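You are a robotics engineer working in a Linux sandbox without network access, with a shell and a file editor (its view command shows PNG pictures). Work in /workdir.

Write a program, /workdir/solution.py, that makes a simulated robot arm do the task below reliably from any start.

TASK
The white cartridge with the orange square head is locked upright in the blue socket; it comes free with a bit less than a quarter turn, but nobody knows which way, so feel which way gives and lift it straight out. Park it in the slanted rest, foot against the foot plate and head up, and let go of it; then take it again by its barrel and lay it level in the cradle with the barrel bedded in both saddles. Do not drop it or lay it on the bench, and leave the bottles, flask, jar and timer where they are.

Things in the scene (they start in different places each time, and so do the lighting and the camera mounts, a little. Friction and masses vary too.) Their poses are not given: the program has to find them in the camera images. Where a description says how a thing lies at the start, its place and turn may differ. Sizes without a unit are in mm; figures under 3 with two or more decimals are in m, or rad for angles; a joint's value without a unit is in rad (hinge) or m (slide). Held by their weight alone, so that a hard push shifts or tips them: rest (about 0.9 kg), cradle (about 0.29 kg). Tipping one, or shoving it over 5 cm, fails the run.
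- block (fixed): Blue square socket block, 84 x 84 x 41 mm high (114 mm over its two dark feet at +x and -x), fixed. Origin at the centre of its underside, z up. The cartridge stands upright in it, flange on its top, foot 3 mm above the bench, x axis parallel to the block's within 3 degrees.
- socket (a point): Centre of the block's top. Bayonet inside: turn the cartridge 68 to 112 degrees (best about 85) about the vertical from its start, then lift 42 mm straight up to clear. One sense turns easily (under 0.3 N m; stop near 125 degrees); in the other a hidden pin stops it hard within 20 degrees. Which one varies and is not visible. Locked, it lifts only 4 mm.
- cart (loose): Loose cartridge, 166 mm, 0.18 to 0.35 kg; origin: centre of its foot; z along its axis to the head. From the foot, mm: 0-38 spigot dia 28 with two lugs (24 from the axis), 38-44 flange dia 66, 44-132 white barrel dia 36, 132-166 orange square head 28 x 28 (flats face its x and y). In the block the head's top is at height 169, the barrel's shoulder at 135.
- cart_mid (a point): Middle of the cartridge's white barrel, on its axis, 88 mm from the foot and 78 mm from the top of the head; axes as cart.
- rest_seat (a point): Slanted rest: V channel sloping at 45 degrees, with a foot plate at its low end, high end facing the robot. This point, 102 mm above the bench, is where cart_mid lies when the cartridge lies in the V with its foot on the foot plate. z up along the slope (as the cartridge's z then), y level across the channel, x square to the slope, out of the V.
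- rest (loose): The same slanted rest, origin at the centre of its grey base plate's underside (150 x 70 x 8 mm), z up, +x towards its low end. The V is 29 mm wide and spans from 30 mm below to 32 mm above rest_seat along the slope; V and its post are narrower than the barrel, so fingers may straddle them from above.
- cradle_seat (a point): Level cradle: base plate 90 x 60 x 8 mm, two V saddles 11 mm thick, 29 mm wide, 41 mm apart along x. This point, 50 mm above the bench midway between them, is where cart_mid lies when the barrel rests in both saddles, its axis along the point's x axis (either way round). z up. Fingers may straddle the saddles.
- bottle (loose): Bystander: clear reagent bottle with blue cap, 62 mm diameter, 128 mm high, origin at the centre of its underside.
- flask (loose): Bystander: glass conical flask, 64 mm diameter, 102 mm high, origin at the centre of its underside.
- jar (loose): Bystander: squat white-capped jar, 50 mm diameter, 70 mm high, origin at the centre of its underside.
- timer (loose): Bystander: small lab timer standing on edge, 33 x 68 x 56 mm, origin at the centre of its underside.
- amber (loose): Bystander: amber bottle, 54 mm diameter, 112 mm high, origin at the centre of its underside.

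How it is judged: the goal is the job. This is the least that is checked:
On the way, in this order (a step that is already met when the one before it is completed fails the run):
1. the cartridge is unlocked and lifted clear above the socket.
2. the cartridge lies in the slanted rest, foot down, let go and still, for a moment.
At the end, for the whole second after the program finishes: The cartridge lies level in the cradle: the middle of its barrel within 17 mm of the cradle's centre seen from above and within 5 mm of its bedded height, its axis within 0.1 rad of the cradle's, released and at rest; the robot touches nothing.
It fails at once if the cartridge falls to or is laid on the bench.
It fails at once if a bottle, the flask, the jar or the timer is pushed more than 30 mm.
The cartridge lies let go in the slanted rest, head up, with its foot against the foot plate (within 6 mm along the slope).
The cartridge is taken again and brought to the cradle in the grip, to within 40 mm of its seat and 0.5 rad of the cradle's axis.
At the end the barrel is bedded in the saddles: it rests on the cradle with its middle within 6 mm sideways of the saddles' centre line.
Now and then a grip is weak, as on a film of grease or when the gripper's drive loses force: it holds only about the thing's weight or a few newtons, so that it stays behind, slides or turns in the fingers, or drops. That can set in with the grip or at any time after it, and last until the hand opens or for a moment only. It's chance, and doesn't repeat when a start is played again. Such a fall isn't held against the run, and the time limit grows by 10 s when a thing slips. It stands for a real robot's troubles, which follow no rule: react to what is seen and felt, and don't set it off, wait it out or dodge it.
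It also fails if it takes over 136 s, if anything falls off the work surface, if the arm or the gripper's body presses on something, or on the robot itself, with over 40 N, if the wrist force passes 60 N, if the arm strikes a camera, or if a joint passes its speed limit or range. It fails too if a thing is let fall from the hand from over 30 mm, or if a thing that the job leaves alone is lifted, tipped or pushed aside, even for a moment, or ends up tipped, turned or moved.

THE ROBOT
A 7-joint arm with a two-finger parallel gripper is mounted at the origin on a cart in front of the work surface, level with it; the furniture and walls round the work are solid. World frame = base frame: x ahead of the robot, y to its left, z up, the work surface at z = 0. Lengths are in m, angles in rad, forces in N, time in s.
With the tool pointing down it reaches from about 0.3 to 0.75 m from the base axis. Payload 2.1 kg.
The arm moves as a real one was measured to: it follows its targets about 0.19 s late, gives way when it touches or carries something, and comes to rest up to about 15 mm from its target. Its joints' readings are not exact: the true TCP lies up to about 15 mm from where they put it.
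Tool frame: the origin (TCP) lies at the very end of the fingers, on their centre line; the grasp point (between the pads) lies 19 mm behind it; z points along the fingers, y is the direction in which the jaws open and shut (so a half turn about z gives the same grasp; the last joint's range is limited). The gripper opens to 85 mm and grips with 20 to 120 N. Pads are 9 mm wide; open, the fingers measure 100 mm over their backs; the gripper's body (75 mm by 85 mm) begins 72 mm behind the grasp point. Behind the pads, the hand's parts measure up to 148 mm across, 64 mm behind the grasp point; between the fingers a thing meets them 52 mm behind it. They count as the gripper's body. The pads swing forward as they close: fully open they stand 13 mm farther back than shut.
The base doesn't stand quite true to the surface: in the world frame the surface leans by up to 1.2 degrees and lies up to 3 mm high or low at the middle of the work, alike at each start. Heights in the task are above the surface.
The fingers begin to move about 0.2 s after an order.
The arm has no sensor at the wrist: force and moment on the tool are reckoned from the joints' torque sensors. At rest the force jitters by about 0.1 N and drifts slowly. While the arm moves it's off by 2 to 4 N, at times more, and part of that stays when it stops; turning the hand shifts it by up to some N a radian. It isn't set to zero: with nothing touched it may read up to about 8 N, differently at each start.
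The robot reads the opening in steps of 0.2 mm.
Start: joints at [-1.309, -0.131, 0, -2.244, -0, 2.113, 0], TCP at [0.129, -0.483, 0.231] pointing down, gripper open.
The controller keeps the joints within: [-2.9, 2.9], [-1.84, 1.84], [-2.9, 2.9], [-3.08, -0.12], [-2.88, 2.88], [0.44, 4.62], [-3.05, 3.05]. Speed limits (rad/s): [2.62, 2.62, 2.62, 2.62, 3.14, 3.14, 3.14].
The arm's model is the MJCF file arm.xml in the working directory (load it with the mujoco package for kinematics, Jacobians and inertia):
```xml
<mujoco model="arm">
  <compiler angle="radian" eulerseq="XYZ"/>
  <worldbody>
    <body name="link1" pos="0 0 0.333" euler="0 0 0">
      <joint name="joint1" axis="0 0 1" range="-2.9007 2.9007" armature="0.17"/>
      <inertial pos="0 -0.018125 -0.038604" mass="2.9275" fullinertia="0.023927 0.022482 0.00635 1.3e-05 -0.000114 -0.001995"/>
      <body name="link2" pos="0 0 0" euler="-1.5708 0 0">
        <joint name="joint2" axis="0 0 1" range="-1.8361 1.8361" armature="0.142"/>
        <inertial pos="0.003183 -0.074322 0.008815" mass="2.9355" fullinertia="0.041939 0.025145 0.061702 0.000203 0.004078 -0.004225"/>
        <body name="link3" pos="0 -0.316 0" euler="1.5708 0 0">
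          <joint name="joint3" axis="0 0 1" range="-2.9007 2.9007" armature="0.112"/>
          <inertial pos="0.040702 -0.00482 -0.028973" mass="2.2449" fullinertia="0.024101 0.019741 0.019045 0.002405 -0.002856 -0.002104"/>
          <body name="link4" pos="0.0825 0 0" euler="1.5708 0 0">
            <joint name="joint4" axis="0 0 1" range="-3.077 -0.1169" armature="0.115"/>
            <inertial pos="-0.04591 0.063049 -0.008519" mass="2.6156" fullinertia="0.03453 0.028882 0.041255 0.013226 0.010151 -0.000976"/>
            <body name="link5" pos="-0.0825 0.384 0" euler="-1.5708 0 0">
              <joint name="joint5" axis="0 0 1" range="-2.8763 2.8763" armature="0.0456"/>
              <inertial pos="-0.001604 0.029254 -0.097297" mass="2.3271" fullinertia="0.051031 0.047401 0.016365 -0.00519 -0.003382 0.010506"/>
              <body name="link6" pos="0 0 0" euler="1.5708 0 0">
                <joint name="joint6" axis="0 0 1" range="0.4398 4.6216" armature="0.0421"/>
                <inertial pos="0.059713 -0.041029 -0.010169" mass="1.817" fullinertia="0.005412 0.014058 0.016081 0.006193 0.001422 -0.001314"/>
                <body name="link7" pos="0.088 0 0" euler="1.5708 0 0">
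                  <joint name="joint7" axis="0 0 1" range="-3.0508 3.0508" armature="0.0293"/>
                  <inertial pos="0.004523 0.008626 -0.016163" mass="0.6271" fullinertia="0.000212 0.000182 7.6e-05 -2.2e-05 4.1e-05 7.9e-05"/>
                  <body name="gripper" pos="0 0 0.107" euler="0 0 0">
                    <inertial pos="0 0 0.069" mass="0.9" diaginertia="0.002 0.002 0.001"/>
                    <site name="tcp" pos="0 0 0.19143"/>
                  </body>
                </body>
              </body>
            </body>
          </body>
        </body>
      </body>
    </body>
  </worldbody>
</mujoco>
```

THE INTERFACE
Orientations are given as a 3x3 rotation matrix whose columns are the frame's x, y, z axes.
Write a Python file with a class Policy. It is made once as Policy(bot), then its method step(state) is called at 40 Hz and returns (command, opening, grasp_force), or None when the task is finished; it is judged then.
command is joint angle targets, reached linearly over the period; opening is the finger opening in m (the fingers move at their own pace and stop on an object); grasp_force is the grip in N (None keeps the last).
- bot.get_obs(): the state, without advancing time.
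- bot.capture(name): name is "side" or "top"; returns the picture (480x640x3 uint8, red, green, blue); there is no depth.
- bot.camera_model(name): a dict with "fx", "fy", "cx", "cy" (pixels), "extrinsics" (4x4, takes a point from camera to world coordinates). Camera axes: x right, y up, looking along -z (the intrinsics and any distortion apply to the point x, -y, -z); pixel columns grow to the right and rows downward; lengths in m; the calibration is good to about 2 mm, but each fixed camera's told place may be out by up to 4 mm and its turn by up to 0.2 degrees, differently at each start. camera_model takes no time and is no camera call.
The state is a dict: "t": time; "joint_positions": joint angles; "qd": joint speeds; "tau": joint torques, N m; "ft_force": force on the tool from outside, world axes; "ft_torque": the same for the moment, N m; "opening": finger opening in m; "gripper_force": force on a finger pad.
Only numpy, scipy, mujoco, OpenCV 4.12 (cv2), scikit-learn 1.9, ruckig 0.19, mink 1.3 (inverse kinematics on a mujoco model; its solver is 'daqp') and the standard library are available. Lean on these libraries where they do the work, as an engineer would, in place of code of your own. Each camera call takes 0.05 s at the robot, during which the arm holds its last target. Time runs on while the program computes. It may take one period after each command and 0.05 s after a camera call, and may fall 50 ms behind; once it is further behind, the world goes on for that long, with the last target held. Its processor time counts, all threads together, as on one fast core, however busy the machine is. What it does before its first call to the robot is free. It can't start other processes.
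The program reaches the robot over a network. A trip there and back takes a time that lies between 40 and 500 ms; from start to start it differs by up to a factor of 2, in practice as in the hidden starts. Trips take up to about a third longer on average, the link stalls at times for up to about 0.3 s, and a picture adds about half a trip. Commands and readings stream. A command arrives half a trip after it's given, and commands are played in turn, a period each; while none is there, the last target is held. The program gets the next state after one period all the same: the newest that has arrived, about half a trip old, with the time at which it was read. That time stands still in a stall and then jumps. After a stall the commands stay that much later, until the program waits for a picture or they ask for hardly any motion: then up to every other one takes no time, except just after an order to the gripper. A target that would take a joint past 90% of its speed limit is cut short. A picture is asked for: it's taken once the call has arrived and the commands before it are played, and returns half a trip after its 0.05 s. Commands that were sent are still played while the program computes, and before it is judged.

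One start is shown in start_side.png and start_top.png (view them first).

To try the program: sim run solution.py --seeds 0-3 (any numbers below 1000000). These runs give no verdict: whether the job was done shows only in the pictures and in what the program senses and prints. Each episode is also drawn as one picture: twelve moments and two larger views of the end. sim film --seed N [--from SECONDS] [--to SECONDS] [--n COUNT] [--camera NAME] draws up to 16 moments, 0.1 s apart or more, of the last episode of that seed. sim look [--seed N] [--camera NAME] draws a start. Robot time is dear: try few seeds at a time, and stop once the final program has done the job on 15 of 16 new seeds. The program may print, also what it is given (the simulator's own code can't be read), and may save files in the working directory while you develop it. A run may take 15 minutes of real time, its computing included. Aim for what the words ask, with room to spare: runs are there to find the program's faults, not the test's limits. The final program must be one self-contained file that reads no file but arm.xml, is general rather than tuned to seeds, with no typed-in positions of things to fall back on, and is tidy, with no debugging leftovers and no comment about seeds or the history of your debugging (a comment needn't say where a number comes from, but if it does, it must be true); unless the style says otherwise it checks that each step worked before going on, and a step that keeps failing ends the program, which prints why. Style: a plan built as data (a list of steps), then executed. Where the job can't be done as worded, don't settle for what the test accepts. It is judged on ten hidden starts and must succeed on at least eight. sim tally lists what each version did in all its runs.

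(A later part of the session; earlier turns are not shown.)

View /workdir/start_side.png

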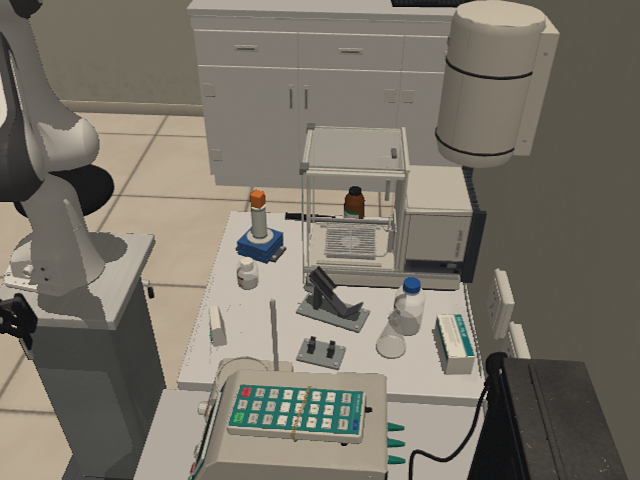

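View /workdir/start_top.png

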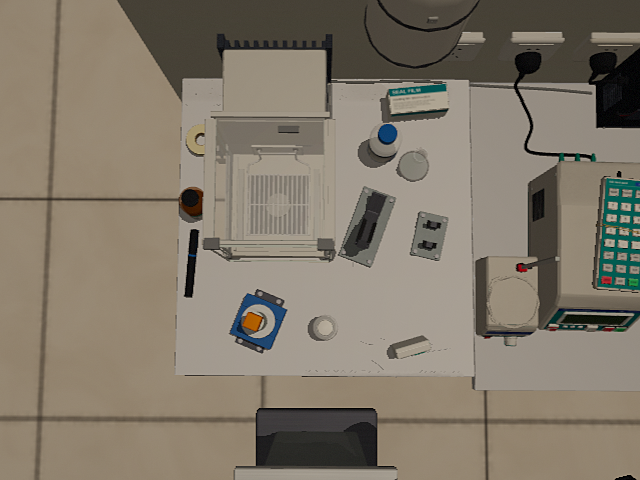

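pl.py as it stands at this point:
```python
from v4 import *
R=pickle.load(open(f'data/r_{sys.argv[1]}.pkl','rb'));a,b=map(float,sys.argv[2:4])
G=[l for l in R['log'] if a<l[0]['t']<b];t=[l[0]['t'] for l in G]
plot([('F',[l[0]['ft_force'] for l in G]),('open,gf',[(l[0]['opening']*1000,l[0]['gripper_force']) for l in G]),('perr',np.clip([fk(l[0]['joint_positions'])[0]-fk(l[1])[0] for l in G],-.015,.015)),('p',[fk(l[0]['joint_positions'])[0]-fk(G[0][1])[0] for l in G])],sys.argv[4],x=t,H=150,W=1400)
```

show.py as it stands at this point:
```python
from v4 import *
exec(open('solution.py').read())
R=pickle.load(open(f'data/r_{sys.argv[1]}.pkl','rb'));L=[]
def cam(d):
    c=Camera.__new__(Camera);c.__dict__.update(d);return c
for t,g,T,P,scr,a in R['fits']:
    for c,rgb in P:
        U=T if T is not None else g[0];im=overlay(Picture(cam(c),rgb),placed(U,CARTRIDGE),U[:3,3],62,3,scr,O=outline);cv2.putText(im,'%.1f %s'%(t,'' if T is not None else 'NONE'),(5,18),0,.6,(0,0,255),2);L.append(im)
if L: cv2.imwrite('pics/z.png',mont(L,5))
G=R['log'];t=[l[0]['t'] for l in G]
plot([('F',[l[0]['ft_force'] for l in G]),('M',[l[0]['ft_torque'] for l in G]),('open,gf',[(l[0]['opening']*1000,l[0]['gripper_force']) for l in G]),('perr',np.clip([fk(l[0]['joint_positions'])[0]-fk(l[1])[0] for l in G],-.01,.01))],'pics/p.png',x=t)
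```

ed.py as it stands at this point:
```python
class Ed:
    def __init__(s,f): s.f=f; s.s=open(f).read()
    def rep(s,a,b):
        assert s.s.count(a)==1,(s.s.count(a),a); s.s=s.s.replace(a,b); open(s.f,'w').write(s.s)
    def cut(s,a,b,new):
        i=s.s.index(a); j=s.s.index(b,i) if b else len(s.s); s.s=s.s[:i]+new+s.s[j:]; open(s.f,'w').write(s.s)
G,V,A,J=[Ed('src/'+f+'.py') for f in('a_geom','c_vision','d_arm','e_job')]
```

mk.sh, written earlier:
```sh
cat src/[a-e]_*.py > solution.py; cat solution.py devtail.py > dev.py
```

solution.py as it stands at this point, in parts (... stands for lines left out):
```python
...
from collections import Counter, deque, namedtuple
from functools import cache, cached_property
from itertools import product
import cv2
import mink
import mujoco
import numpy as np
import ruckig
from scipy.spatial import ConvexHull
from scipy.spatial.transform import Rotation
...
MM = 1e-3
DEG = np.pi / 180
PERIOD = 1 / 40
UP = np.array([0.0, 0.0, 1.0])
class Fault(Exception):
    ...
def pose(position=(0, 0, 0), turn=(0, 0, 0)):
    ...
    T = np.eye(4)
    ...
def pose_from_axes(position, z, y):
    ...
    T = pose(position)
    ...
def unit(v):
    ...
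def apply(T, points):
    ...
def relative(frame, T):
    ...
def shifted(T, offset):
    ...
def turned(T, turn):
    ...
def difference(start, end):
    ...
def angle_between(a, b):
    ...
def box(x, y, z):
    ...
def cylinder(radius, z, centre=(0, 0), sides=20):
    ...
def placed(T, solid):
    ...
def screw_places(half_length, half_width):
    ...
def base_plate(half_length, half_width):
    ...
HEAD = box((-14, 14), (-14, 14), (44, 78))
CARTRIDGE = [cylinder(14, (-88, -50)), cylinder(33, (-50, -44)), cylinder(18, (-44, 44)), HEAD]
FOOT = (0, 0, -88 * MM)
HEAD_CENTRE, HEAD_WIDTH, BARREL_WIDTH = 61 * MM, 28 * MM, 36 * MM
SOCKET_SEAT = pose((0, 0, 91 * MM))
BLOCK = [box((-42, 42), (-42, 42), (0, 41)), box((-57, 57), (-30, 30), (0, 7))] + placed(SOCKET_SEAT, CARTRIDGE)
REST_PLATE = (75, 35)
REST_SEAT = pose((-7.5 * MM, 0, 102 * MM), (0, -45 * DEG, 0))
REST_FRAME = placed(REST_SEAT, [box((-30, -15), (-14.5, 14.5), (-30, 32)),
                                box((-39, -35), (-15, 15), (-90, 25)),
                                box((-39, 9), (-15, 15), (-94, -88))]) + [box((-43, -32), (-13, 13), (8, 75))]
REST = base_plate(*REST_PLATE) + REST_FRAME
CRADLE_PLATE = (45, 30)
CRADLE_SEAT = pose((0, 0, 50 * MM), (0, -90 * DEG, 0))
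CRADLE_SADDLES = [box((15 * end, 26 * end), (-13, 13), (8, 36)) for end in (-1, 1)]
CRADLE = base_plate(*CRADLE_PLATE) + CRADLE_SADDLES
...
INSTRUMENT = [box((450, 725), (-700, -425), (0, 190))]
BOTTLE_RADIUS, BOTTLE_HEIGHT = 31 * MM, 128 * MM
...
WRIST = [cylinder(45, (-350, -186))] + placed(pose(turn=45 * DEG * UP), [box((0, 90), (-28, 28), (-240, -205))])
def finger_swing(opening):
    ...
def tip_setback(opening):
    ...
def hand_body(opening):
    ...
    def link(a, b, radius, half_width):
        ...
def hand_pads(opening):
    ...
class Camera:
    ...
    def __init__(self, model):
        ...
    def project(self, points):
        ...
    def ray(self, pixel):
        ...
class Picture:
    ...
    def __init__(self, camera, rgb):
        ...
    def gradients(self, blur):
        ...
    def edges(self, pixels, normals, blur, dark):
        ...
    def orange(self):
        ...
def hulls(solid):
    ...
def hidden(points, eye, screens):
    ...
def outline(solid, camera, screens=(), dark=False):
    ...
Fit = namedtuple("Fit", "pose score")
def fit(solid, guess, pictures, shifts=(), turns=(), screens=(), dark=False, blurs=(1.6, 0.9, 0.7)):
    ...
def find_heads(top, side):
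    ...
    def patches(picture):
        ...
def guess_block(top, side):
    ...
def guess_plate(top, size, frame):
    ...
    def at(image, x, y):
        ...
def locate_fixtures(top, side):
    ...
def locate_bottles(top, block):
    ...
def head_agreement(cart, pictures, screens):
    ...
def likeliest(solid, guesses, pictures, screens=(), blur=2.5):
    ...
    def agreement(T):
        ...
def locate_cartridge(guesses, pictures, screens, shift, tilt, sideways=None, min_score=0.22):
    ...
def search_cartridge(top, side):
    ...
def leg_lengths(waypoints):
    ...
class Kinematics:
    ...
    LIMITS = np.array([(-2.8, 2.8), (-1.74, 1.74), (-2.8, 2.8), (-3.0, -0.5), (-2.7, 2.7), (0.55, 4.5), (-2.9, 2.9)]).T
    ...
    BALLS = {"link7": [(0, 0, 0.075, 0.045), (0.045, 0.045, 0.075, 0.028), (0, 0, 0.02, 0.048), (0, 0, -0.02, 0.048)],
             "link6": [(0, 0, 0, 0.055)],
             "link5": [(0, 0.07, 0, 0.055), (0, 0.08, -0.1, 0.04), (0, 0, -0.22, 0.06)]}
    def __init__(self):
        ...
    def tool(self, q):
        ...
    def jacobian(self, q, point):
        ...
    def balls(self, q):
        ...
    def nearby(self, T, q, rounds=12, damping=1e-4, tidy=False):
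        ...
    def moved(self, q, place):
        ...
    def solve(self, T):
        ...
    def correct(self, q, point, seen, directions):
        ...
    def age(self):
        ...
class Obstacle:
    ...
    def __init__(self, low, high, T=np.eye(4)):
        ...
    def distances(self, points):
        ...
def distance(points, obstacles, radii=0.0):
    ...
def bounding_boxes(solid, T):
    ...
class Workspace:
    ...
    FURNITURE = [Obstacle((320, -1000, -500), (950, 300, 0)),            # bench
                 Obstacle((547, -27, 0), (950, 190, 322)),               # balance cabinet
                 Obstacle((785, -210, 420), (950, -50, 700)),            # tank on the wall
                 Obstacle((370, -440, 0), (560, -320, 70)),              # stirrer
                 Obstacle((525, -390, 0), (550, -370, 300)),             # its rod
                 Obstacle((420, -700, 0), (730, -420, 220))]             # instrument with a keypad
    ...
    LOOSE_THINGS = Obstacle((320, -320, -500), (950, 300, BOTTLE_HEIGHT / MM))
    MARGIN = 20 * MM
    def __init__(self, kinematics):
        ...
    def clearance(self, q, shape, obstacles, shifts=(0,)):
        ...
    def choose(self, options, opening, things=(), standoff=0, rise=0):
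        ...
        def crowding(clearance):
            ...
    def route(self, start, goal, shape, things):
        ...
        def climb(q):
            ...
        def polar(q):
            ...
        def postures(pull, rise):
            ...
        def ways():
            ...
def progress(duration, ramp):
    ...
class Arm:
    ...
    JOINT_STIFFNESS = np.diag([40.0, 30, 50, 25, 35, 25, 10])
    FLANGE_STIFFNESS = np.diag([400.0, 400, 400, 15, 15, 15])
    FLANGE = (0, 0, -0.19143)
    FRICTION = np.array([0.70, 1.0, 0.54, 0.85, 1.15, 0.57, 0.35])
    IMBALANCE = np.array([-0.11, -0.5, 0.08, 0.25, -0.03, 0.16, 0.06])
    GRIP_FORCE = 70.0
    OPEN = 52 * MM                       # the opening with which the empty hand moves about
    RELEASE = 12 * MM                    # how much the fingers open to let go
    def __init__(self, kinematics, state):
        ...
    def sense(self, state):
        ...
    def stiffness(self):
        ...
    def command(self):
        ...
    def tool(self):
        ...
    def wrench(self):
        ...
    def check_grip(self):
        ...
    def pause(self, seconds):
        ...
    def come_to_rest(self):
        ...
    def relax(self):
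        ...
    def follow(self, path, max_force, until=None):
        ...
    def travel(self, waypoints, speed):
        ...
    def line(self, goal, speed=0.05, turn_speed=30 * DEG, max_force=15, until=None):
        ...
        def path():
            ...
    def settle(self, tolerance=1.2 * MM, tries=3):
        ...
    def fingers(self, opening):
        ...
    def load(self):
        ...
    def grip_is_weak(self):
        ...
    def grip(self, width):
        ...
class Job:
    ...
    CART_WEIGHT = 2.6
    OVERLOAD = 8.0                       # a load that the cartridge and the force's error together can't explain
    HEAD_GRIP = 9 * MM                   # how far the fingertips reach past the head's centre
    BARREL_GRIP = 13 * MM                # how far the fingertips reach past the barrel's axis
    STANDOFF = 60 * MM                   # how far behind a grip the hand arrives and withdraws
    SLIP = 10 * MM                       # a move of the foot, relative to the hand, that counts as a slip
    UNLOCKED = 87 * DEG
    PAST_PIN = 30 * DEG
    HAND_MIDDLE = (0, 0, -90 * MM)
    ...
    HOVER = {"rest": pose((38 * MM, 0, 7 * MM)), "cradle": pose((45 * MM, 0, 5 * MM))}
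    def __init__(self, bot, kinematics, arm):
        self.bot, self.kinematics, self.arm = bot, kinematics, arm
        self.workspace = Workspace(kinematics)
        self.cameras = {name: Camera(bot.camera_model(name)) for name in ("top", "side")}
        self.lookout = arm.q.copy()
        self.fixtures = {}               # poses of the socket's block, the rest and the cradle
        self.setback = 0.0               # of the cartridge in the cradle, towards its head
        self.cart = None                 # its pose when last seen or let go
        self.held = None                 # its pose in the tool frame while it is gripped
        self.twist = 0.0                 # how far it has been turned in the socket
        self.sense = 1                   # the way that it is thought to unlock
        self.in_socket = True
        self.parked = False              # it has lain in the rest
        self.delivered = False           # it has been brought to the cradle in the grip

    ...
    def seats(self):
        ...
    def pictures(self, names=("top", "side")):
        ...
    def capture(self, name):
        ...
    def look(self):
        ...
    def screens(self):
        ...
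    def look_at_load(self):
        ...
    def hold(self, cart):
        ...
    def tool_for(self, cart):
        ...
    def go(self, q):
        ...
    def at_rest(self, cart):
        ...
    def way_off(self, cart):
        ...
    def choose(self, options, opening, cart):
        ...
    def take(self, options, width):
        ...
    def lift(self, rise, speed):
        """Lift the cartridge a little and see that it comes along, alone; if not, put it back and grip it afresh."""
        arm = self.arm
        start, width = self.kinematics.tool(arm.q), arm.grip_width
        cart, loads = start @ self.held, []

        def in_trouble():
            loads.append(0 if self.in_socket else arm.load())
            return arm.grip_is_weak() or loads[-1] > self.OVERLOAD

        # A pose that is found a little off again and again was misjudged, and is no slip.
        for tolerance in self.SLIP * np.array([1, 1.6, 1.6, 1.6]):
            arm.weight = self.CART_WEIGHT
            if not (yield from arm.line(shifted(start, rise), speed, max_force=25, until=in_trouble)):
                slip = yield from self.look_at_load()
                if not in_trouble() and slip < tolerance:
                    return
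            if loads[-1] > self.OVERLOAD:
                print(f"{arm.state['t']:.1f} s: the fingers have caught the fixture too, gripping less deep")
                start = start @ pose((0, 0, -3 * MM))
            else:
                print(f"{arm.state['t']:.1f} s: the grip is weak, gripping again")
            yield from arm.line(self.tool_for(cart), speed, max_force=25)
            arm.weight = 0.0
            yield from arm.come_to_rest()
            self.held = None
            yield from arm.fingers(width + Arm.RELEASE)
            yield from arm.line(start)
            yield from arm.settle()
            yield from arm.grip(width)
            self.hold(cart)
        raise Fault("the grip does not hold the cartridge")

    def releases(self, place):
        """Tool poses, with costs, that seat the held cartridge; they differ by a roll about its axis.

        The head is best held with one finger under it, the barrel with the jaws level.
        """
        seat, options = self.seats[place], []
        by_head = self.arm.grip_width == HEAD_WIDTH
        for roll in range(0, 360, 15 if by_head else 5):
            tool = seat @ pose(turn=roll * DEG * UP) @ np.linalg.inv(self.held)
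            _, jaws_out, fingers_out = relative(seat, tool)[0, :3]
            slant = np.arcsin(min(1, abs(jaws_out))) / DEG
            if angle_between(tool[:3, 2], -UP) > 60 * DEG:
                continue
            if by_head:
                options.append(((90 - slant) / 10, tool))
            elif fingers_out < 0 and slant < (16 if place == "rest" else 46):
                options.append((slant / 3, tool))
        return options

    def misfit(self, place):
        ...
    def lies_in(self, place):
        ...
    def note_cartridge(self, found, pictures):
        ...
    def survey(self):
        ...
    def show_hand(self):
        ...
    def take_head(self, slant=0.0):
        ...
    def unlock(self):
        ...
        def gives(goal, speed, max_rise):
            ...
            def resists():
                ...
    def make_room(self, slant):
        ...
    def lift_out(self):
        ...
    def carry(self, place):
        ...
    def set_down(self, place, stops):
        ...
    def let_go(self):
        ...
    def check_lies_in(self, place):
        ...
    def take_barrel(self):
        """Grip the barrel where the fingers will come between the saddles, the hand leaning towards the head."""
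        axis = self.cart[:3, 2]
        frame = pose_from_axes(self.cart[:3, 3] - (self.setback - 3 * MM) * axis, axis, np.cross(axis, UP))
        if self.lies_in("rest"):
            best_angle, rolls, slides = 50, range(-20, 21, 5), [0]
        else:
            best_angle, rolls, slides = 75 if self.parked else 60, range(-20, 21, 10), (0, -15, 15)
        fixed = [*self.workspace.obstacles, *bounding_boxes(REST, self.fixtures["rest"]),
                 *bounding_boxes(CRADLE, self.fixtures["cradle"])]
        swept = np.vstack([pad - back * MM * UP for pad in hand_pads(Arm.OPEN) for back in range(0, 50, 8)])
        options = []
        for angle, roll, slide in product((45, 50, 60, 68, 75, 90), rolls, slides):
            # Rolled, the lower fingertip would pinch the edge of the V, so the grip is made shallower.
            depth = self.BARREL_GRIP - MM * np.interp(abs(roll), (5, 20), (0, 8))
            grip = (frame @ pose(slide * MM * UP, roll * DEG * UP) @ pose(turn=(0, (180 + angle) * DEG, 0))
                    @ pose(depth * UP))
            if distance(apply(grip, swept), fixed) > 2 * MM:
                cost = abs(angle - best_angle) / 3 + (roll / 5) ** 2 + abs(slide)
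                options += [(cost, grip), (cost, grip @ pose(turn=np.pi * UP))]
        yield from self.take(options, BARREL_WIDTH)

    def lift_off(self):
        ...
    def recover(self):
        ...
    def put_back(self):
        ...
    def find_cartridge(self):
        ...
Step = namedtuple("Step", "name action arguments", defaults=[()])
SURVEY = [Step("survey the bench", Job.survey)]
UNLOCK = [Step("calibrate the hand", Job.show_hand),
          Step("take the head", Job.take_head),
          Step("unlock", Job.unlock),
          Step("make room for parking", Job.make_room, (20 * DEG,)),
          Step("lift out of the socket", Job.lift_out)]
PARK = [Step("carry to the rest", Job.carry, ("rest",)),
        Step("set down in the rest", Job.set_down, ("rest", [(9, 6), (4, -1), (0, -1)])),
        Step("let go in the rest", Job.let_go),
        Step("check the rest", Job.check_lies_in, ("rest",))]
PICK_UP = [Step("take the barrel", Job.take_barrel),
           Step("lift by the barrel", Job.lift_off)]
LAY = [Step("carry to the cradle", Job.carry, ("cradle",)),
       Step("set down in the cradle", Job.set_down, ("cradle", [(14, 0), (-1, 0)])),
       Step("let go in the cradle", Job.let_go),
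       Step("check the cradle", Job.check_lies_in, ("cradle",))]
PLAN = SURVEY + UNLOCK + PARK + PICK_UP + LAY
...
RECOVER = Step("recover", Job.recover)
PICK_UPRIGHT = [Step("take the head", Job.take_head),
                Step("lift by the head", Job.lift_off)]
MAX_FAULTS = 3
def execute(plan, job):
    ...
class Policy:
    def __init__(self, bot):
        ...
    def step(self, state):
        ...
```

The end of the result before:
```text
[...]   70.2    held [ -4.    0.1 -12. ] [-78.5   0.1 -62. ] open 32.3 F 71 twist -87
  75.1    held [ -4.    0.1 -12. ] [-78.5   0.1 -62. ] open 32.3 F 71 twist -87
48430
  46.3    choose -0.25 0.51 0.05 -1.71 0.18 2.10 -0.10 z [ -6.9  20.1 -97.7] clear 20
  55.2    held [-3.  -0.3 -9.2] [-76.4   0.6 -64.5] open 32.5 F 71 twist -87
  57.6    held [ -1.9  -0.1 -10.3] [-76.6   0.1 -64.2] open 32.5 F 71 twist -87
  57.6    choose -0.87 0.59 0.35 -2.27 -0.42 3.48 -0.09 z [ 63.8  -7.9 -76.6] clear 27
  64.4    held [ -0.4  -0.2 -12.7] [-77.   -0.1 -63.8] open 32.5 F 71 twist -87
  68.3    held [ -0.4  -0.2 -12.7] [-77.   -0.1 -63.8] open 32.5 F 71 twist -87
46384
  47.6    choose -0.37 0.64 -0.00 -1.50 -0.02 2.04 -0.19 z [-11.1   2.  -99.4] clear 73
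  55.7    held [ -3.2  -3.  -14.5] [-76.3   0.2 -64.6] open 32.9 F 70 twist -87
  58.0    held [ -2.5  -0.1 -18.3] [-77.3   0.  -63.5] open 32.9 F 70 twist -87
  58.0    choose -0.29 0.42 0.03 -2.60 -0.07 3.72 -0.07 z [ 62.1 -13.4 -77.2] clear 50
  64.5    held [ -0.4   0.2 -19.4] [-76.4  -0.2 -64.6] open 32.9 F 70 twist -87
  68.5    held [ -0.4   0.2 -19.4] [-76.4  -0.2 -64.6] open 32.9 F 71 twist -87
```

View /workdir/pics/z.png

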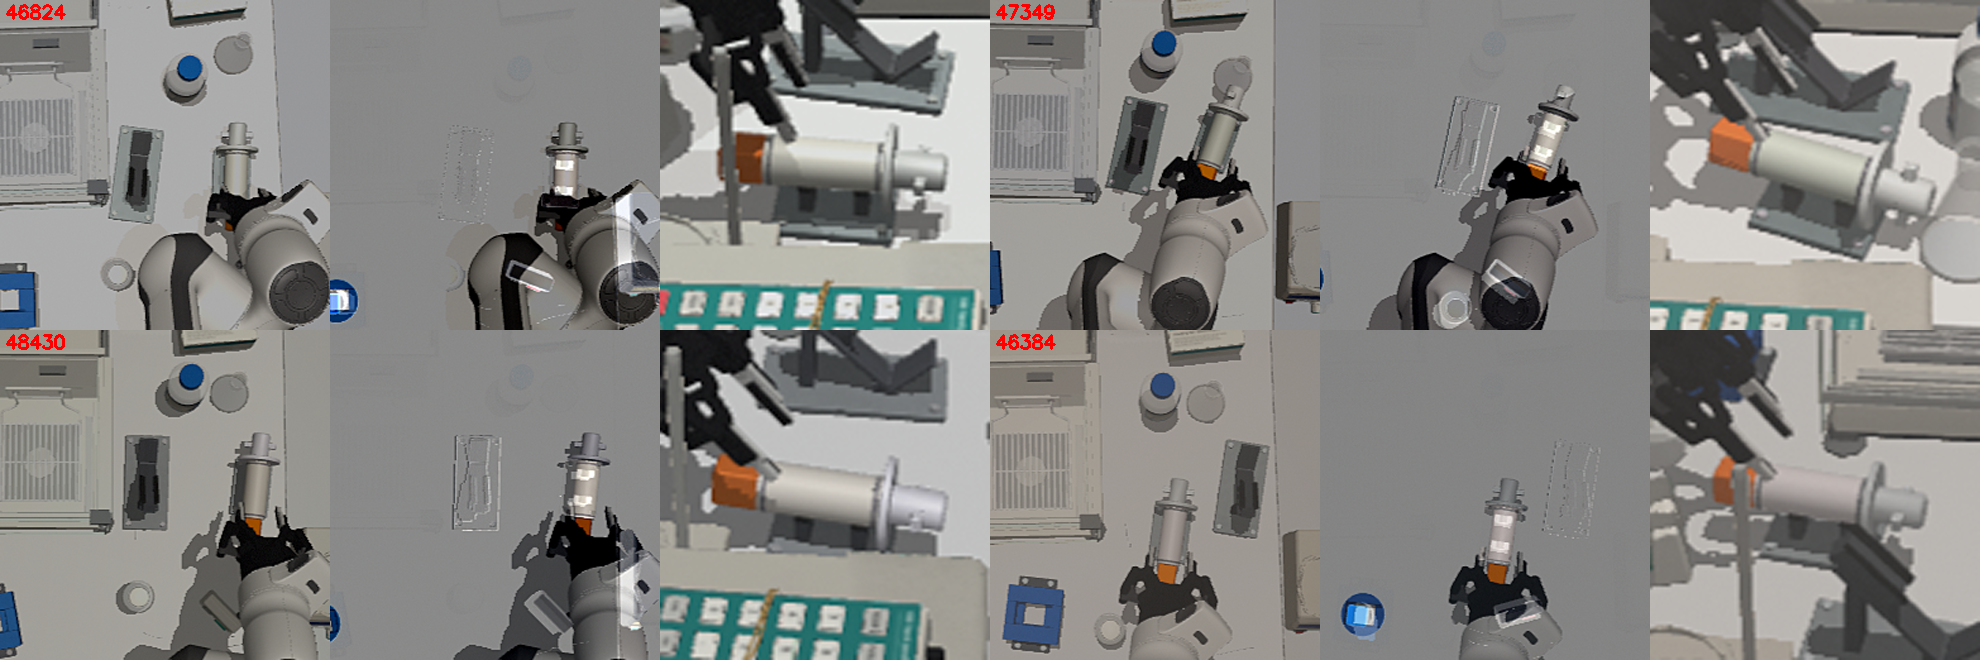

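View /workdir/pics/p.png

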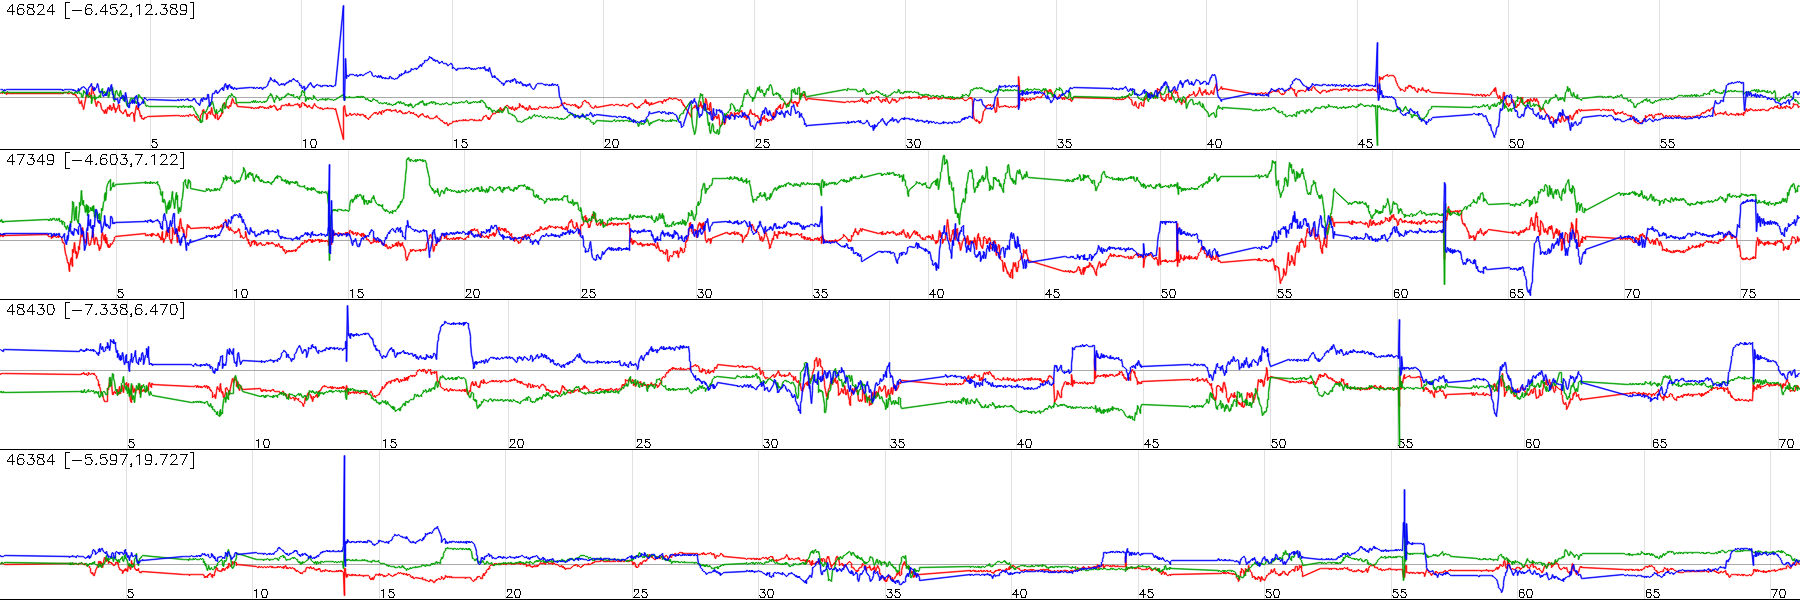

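```bash
cd /workdir; export OMP_NUM_THREADS=1; awk 'length>120{print FILENAME": "FNR}' solution.py; python - <<'E'
import ast,re,collections
s=open('solution.py').read();t=ast.parse(s);names=set()
for n in ast.walk(t):
    if isinstance(n,(ast.FunctionDef,ast.ClassDef)):names.add(n.name)
    elif isinstance(n,ast.alias):names.add(n.asname or n.name)
    elif isinstance(n,ast.Name) and isinstance(n.ctx,ast.Store):names.add(n.id)
    elif isinstance(n,ast.Attribute) and isinstance(n.ctx,ast.Store):names.add(n.attr)
    elif isinstance(n,ast.arg):names.add(n.arg)
c=collections.Counter(re.findall(r'\w+',s));print([n for n in names if c[n]<2])
E
grep -niE "seed|debug|todo|open\(" solution.py; sed 's/np.interp(abs(roll), (5, 20), (0, 8))/np.interp(abs(roll), (5, 20), (0, 1))/' dev.py > deep.py; sim run deep.py --seeds 105 | tee o; python audit.py $(grep -oP 'key \K\d+' o)
```

View /workdir/pics/z.png

```text
['max_acceleration', 'max_velocity', 'max_jerk', 'target_position', 'Policy', 'current_position']
seed 105: ran (101.66 s, 6.77 s of it while the program computed)
  peaks (forces smoothed over 0.04 s; joint_speed as a share of its limit): {'wrist_N': 11.42, 'joint_speed': 0.39}
  printed:
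       misfit rest [ 0.6  1.9 -0.1] 1.3 deg setback 6
    47.1 s: the fingers have caught the fixture too, gripping less deep
    53.3 s: the fingers have caught the fixture too, gripping less deep
    58.1 s: the fingers have caught the fixture too, gripping less deep
    63.0 s: the fingers have caught the fixture too, gripping less deep
    67.1 s, lift by the barrel: the grip does not hold the cartridge
    70.0 s, carry to the rest: the hand has no room or no reach there
    73.2 s, carry to the rest: the hand has no room or no reach there
    83.2 s, carry to the cradle: the cartridge is not to be seen in the hand
    96.5 s, set down in the rest: something is in the way
    99.3 s, carry to the rest: the hand has no room or no reach there
    giving up: 'carry to the rest' has failed 3 times
    key 46824
seed 105 drawn, picture: /workdir/pics/film_82_105.png
1 run
46824 furniture -10 @75 recover | bottle gap 33 moved [] rest,cradle [1.1 0.2] weak [] []
```

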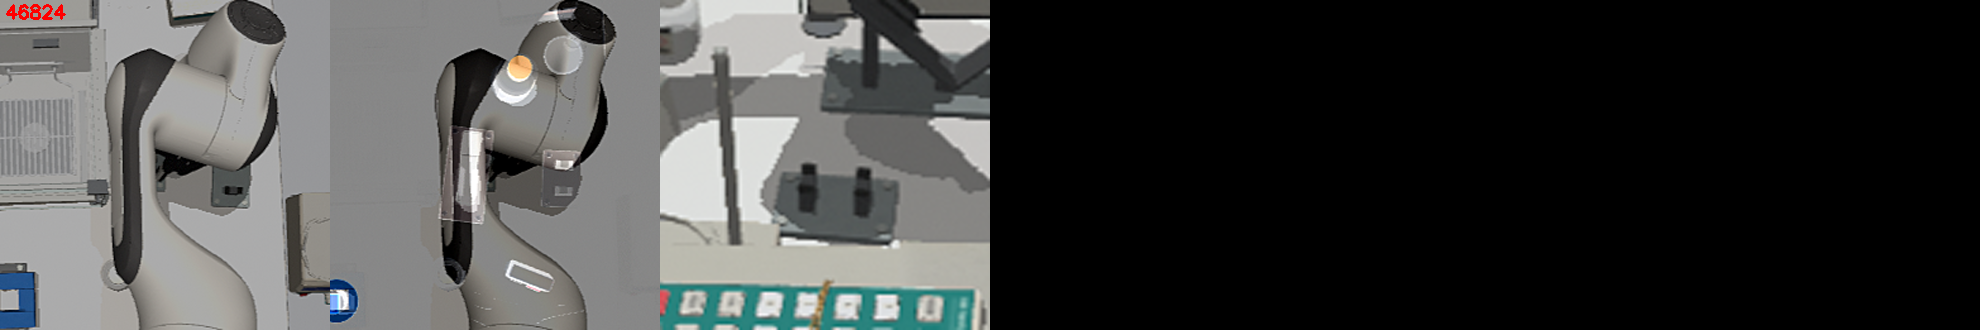

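```bash
cd /workdir; sed -n '/STEP take the barrel/,$p' data/r_46824.txt | cut -c1-140; python pl.py 46824 44 86 pics/a.png; python show.py 46824
```

View /workdir/pics/a.png

View /workdir/pics/z.png

```text
  36.4 STEP take the barrel
  36.4    choose -0.30 0.70 0.07 -1.42 0.23 1.70 0.01 z [-31.5  36.3 -87.7] clear 12
  36.4    route len 2.43 clear 20
  41.4    fit hand 1 [2.7 3.5 0. ] [0. 0. 0.] 0.31
  41.4    fit hand 1 [5.5 1.3 1.3] [0. 0. 0.] 0.62
  44.3    at rest [ 1.9 -1.2 -1.4] [-0.4 -0.1 -0. ] W [ 1.  -1.4  1.4 -0.7 -0.7 -0. ]
  44.7    at rest [ 1.6 -0.8 -1.4] [-0.3 -0.1 -0. ] W [ 1.  -1.4  1.5 -0.7 -0.7 -0.1]
  45.1    at rest [ 0.7 -0.6 -0.7] [-0.1 -0.1 -0. ] W [ 0.9 -1.1  1.6 -0.8 -0.7 -0. ]
  45.6    at rest [-0.4  0.   0.3] [ 0.1 -0.  -0. ] W [ 1.  -1.4  1.4 -0.7 -0.7 -0.1]
  46.3    held [ -1.5  -0.3 -11.9] [-92.7  -0.1 -37.4] open 32.5 F 72 twist 87
  46.3 STEP lift by the barrel
  47.1 >>> 47.1 s: the fingers have caught the fixture too, gripping less deep
  48.8    at rest [ 5.2 -2.9  1.8] [-0.2 -0.8 -0.2] W [ 2.8 -2.6  2.3 -1.1 -1.3 -0.4]
  50.4    at rest [-1.3  0.5  0.5] [ 0.2 -0.   0. ] W [-0.  -1.   0.8 -0.6 -0.5 -0.2]
  50.9    at rest [-1.3  0.5  0.5] [ 0.2 -0.   0. ] W [-0.  -1.1  0.7 -0.6 -0.5 -0.2]
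  51.3    at rest [-1.   0.   0.8] [ 0.1 -0.1  0.1] W [-0.2 -1.1  0.6 -0.6 -0.5 -0.2]
  51.7    at rest [-0.5 -0.1  1.1] [-0.  -0.1  0.1] W [-0.6 -1.1  0.5 -0.6 -0.5 -0.3]
  53.3 >>> 53.3 s: the fingers have caught the fixture too, gripping less deep
  54.9    at rest [ 8.1 -2.9  0.2] [-0.5 -0.8 -0.4] W [ 2.4 -2.6  1.3 -0.9 -1.2 -0.6]
  56.5    at rest [ 0.8 -0.  -0.3] [-0.2  0.1 -0.1] W [ 0.1 -0.4  1.3 -0.7 -0.6 -0. ]
  58.1 >>> 58.1 s: the fingers have caught the fixture too, gripping less deep
  59.8    at rest [ 7.  -2.8  0.2] [-0.5 -0.6 -0.2] W [ 3.3 -2.4  1.5 -0.9 -1.1 -0.1]
  61.4    at rest [ 0.9 -0.5 -0.5] [-0.3  0.1 -0.1] W [ 1.  -0.8  0.2 -0.5 -0.4  0.1]
  63.0 >>> 63.0 s: the fingers have caught the fixture too, gripping less deep
  64.8    at rest [ 7.3 -2.3  0.3] [-0.5 -0.7 -0.2] W [ 3.2 -3.1  1.8 -1.  -1.2 -0.4]
  66.4    at rest [ 0.9 -0.4 -0.5] [-0.2  0.1 -0.1] W [ 1.5 -1.5  1.  -0.6 -0.6  0. ]
  67.1 >>> 67.1 s, lift by the barrel: the grip does not hold the cartridge
  67.1 STEP recover
  67.5    at rest [1.8 1.1 1.4] [ 0.  -0.1 -0.1] W [ 1.6 -0.2 -1.  -0.5 -0.9 -0.2]
  70.0    fit hand 1 [-2.7  1.2 -0.4] [0. 0. 0.] 0.24
  70.0    fit hand 1 [0.8 0.4 0.4] [0. 0. 0.] 0.56
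  70.0    fit cart 2 [-2.4  2.6 -6.6] [-0.5 -0.6 -0.4] 0.23
  70.0    fit cart 2 [ 0.1  0.2 -0.8] [-0. -0. -0.] 0.20
  70.0    fit cart 2 [-2.4  0.9 -1.6] [0.5 1.1 0.3] 0.35
  70.0    fit cart 2 [ 0.1 -0.1  0.1] [0.1 0.2 0. ] 0.34
  70.0    head agreement 0.99
  70.0    held [ 0.6  0.5 16.7] [-56.8   0.  -82.3] open 33.1 F 70 twist 87
  70.0 STEP carry to the rest
  70.0 >>> 70.0 s, carry to the rest: the hand has no room or no reach there
  70.0 STEP recover
  70.7    at rest [ -1.7  -2.5 -17.5] [-0.5  0.3  0.2] W [ -0.5  -1.1 -11.2  -1.6  -1.3  -0.2]
  73.2    fit hand 1 [-3.3  0.7 -0.5] [0. 0. 0.] 0.27
  73.2    fit hand 1 [ 0.4 -0.2 -0.2] [0. 0. 0.] 0.54
  73.2    fit cart 2 [ 3.2 -1.6  1.6] [-0.7 -1.9 -0.5] 0.29
  73.2    fit cart 2 [ 0.5 -0.1 -0.4] [-0.  -0.1 -0. ] 0.26
  73.2    fit cart 2 [ 4.8 -2.6  2.9] [0.1 0.6 0.1] 0.33
  73.2    fit cart 2 [-0.   0.  -0.1] [-0.  -0.1 -0. ] 0.29
  73.2    head agreement 0.86
  73.2    held [20.2 -0.  16.9] [-76.7  -0.3 -64.1] open 33.1 F 70 twist 87
  73.2 STEP carry to the rest
  73.2 >>> 73.2 s, carry to the rest: the hand has no room or no reach there
  73.2 STEP recover
  74.0    at rest [-0.8 -1.9 -1.9] [-0.5 -0.   0.2] W [-0.3 -1.1 -1.6 -1.1 -0.9 -0.2]
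  76.3    fit hand 1 [-2.7  0.6 -0.4] [0. 0. 0.] 0.28
  76.3    fit hand 1 [-0.1 -0.2 -0.3] [0. 0. 0.] 0.47
  76.3    fit cart 2 [-0.3 -1.7  8.5] [0.4 1.1 0.3] 0.30
  76.3    fit cart 2 [-0.  -0.2  1.1] [-0.1 -0.1 -0. ] 0.29
  76.3    head agreement 0.97
  76.3    held [16.4 -0.3  7.9] [-75.5  -0.1 -65.5] open 33.1 F 70 twist 87
  76.3 STEP carry to the cradle
  76.3    choose -0.87 0.49 0.24 -2.46 -0.64 3.63 0.07 z [ 65.4  -4.  -75.5] clear 49
  76.3    route len 2.97 clear -9
  83.2    fit hand 1 [-3.4  0.7 -0.4] [0. 0. 0.] 0.59
  83.2    fit hand 1 [ 0.2 -0.6 -0.6] [0. 0. 0.] 0.69
  83.2    fit cart 2 [-4.   0.2 -2.7] [ 0.   0.5 -0.2] 0.31
  83.2    fit cart 2 [-0.2 -0.   0.1] [ 0.   0.1 -0. ] 0.29
  83.2    fit cart 2 [ 1.2  0.3 -0.7] [-0.1  0.6  0.2] 0.34
  83.2    fit cart 2 [-0.   0.  -0.3] [-0.   0.3  0. ] 0.31
  83.2 >>> 83.2 s, carry to the cradle: the cartridge is not to be seen in the hand
  83.2 STEP recover
  83.9    at rest [-0.3  0.2 -1.8] [-0.   0.3  0.1] W [-3.7 -0.7 -4.3  0.4  0.9 -0.5]
  86.3    fit hand 1 [ 0.2 -0.4  0.1] [0. 0. 0.] 0.57
  86.3    fit hand 1 [-0.4  0.8  0.8] [0. 0. 0.] 0.68
  86.3    fit cart 2 [-4.   0.3  1.1] [-0.  -0.2 -0.1] 0.34
  86.3    fit cart 2 [-0.4  0.   0.2] [-0. -0. -0.] 0.31
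  86.3    fit cart 2 [-5.6  0.   5.1] [ 1.   8.7 -0.3] 0.50
  86.3    fit cart 2 [-0.4  0.  -0.2] [ 0.1  0.9 -0. ] 0.48
  86.3    head agreement 0.55
  86.3    held [ 23.6   0.4 -11.6] [-94.8  -0.9 -32. ] open 33.1 F 70 twist 87
  86.3 STEP carry to the rest
  86.3    choose -0.27 0.64 0.05 -1.47 0.17 1.65 0.01 z [-37.9  30.1 -87.5] clear 5
  86.3    route len 2.90 clear 11
  93.1    fit hand 1 [ 1.6 -3.3  0.4] [0. 0. 0.] 0.30
  93.1    fit hand 1 [2.4 0.4 0.3] [0. 0. 0.] 0.62
  93.1    fit cart 2 [ 0.6 -0.3 -0. ] [0.1 0.2 0. ] 0.51
  93.1    fit cart 2 [-0.6  0.2  0.1] [-0.2 -0.5 -0.1] 0.50
  93.1    head agreement 1.00
  94.0    held [ 23.6   0.1 -11.8] [-94.9  -0.  -31.4] open 33.1 F 70 twist 87
  94.0 STEP set down in the rest
  95.8    at rest [13.2  0.  15.4] [-0.2 -2.2 -0.1] W [ 3.9 -1.2  7.6 -0.2 -1.4 -0.3]
  96.5    at rest [ 8.9  1.1 12. ] [-0.  -1.5 -0. ] W [ 5.2  0.2  7.5 -0.  -1.8 -0.4]
  96.5 >>> 96.5 s, set down in the rest: something is in the way
  96.5 STEP recover
  96.9    at rest [ 8.9  1.  12.1] [-0.  -1.5  0. ] W [ 5.3  0.1  7.5 -0.  -1.8 -0.4]
  99.3    fit hand 1 [-0.2 -3.8  0.2] [0. 0. 0.] 0.26
  99.3    fit hand 1 [-0.  0.  0.] [0. 0. 0.] 0.63
  99.3    fit cart 2 [ 1.9 -1.2  3.8] [-2.5 -7.4 -1.4] 0.47
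  99.3    fit cart 2 [ 0.1 -0.1  0.4] [-0.3 -0.7 -0.1] 0.47
  99.3    fit cart 2 [ 0.5 -0.4  1.7] [-0.9 -2.7 -0.6] 0.50
  99.3    fit cart 2 [ 0.3 -0.2  0.4] [-0.  0. -0.] 0.49
  99.3    head agreement 1.00
  99.3    held [ 23.8  -0.2 -16.6] [-98.6   0.1 -16.7] open 33.1 F 70 twist 87
  99.3 STEP carry to the rest
  99.3 >>> 99.3 s, carry to the rest: the hand has no room or no reach there
  99.3 >>> giving up: 'carry to the rest' has failed 3 times
```

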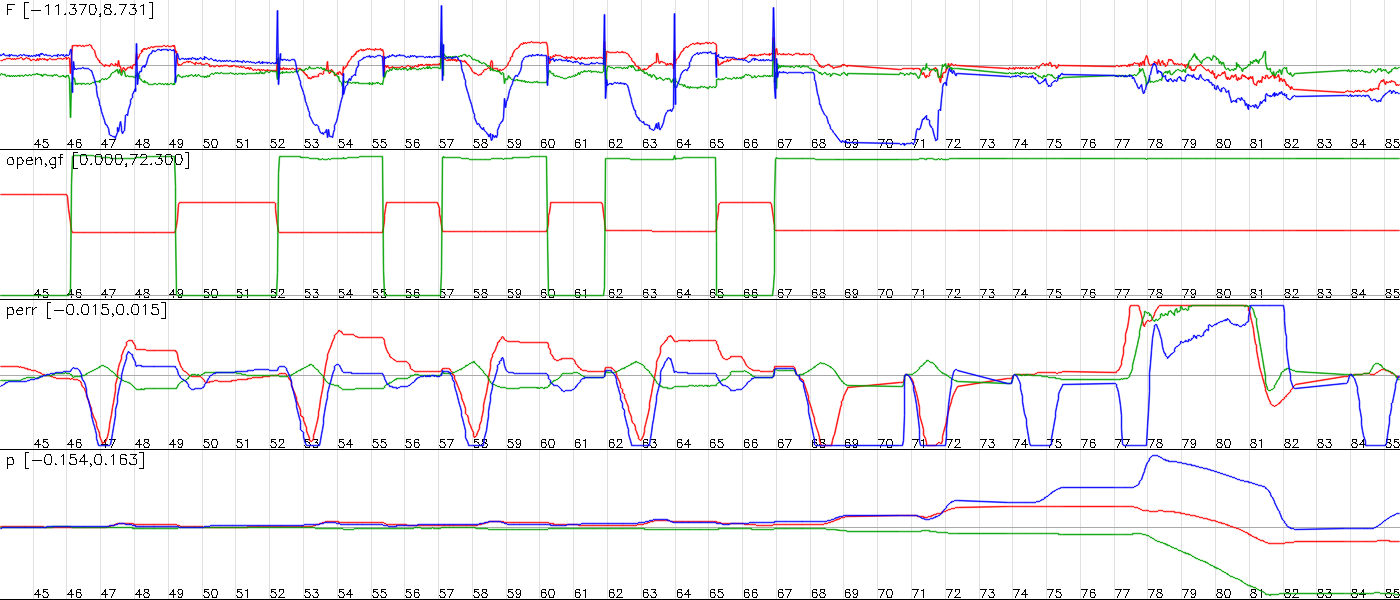

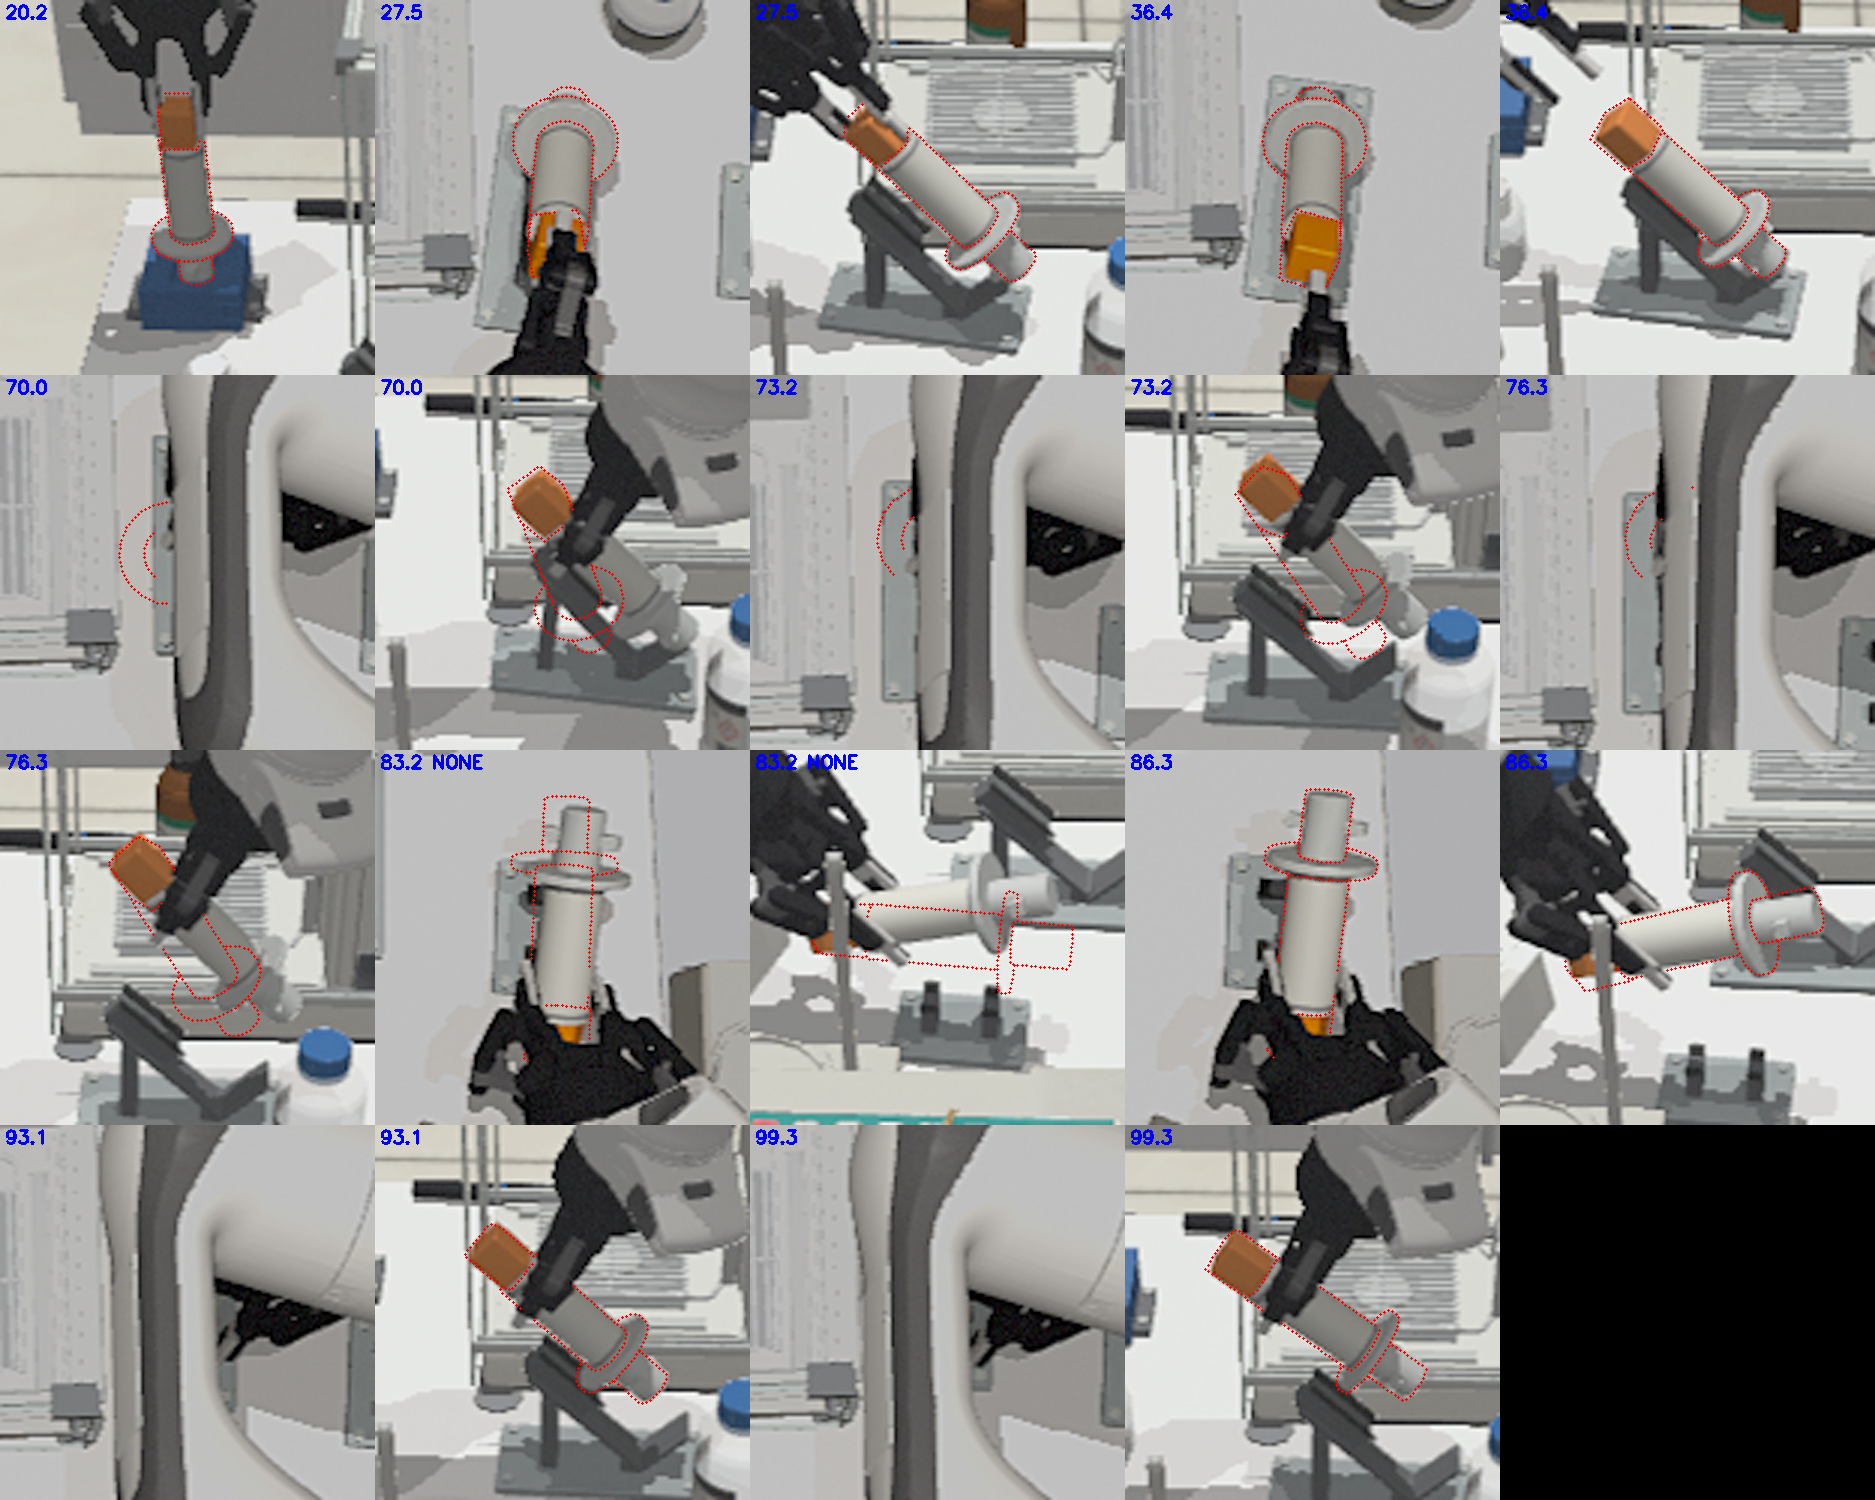

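```bash
cd /workdir; export OMP_NUM_THREADS=1; python - <<'E'
from ed import *
J.cut('''        # A pose that is found a little off again''','''    def releases''','''        for attempt in range(3):
            if attempt:
                print(f"{arm.state['t']:.1f} s: the grip is weak, gripping again")
                yield from arm.line(start)
                yield from arm.settle()
                yield from arm.grip(width)
                self.hold(cart)
            arm.weight = self.CART_WEIGHT
            if not (yield from arm.line(shifted(start, rise), speed, max_force=25, until=in_trouble)):
                slip = yield from self.look_at_load()
                # A pose that is a little off a second time was misjudged, and is no slip.
                if not in_trouble() and slip < self.SLIP * (1.6 if attempt else 1):
                    return
            yield from arm.line(self.tool_for(cart), speed, max_force=25)
            arm.weight = 0.0
            yield from arm.come_to_rest()
            self.held = None
            yield from arm.fingers(width + Arm.RELEASE)
            if loads[-1] > self.OVERLOAD:
                self.barrel_depth -= 4 * MM
                raise Fault("the fingers have caught the fixture too")
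        raise Fault("the grip does not hold the cartridge")

''')
J.rep('''        self.twist = 0.0 ''','''        self.barrel_depth = self.BARREL_GRIP
        self.twist = 0.0 ''')
J.rep("depth = self.BARREL_GRIP - MM * np.interp(abs(roll), (5, 20), (0, 8))","depth = max(4 * MM, self.barrel_depth - MM * np.interp(abs(roll), (5, 20), (0, 8)))")
E
sh mk.sh; sed 's/np.interp(abs(roll), (5, 20), (0, 8))/np.interp(abs(roll), (5, 20), (0, 1))/' dev.py > deep.py; sim run deep.py --seeds 105 | tee o; python audit.py $(grep -oP 'key \K\d+' o)
```

View /workdir/pics/z.png

```text
seed 105: ran (85.59 s, 7.05 s of it while the program computed)
  peaks (forces smoothed over 0.04 s; joint_speed as a share of its limit): {'wrist_N': 10.88, 'joint_speed': 0.39}
  printed:
       misfit rest [ 0.5  1.9 -0.1] 1.2 deg setback 6
    49.9 s, lift by the barrel: the fingers have caught the fixture too
       misfit cradle [0.2 2.1 1.4] 1.5 deg setback 6
    done: the cartridge lies in the cradle
    key 46824
seed 105 drawn, picture: /workdir/pics/film_83_105.png
1 run
46824 furniture 6 @53 recover | bottle gap 39 moved [0.0] rest,cradle [5.8 0.8] weak [] []
```

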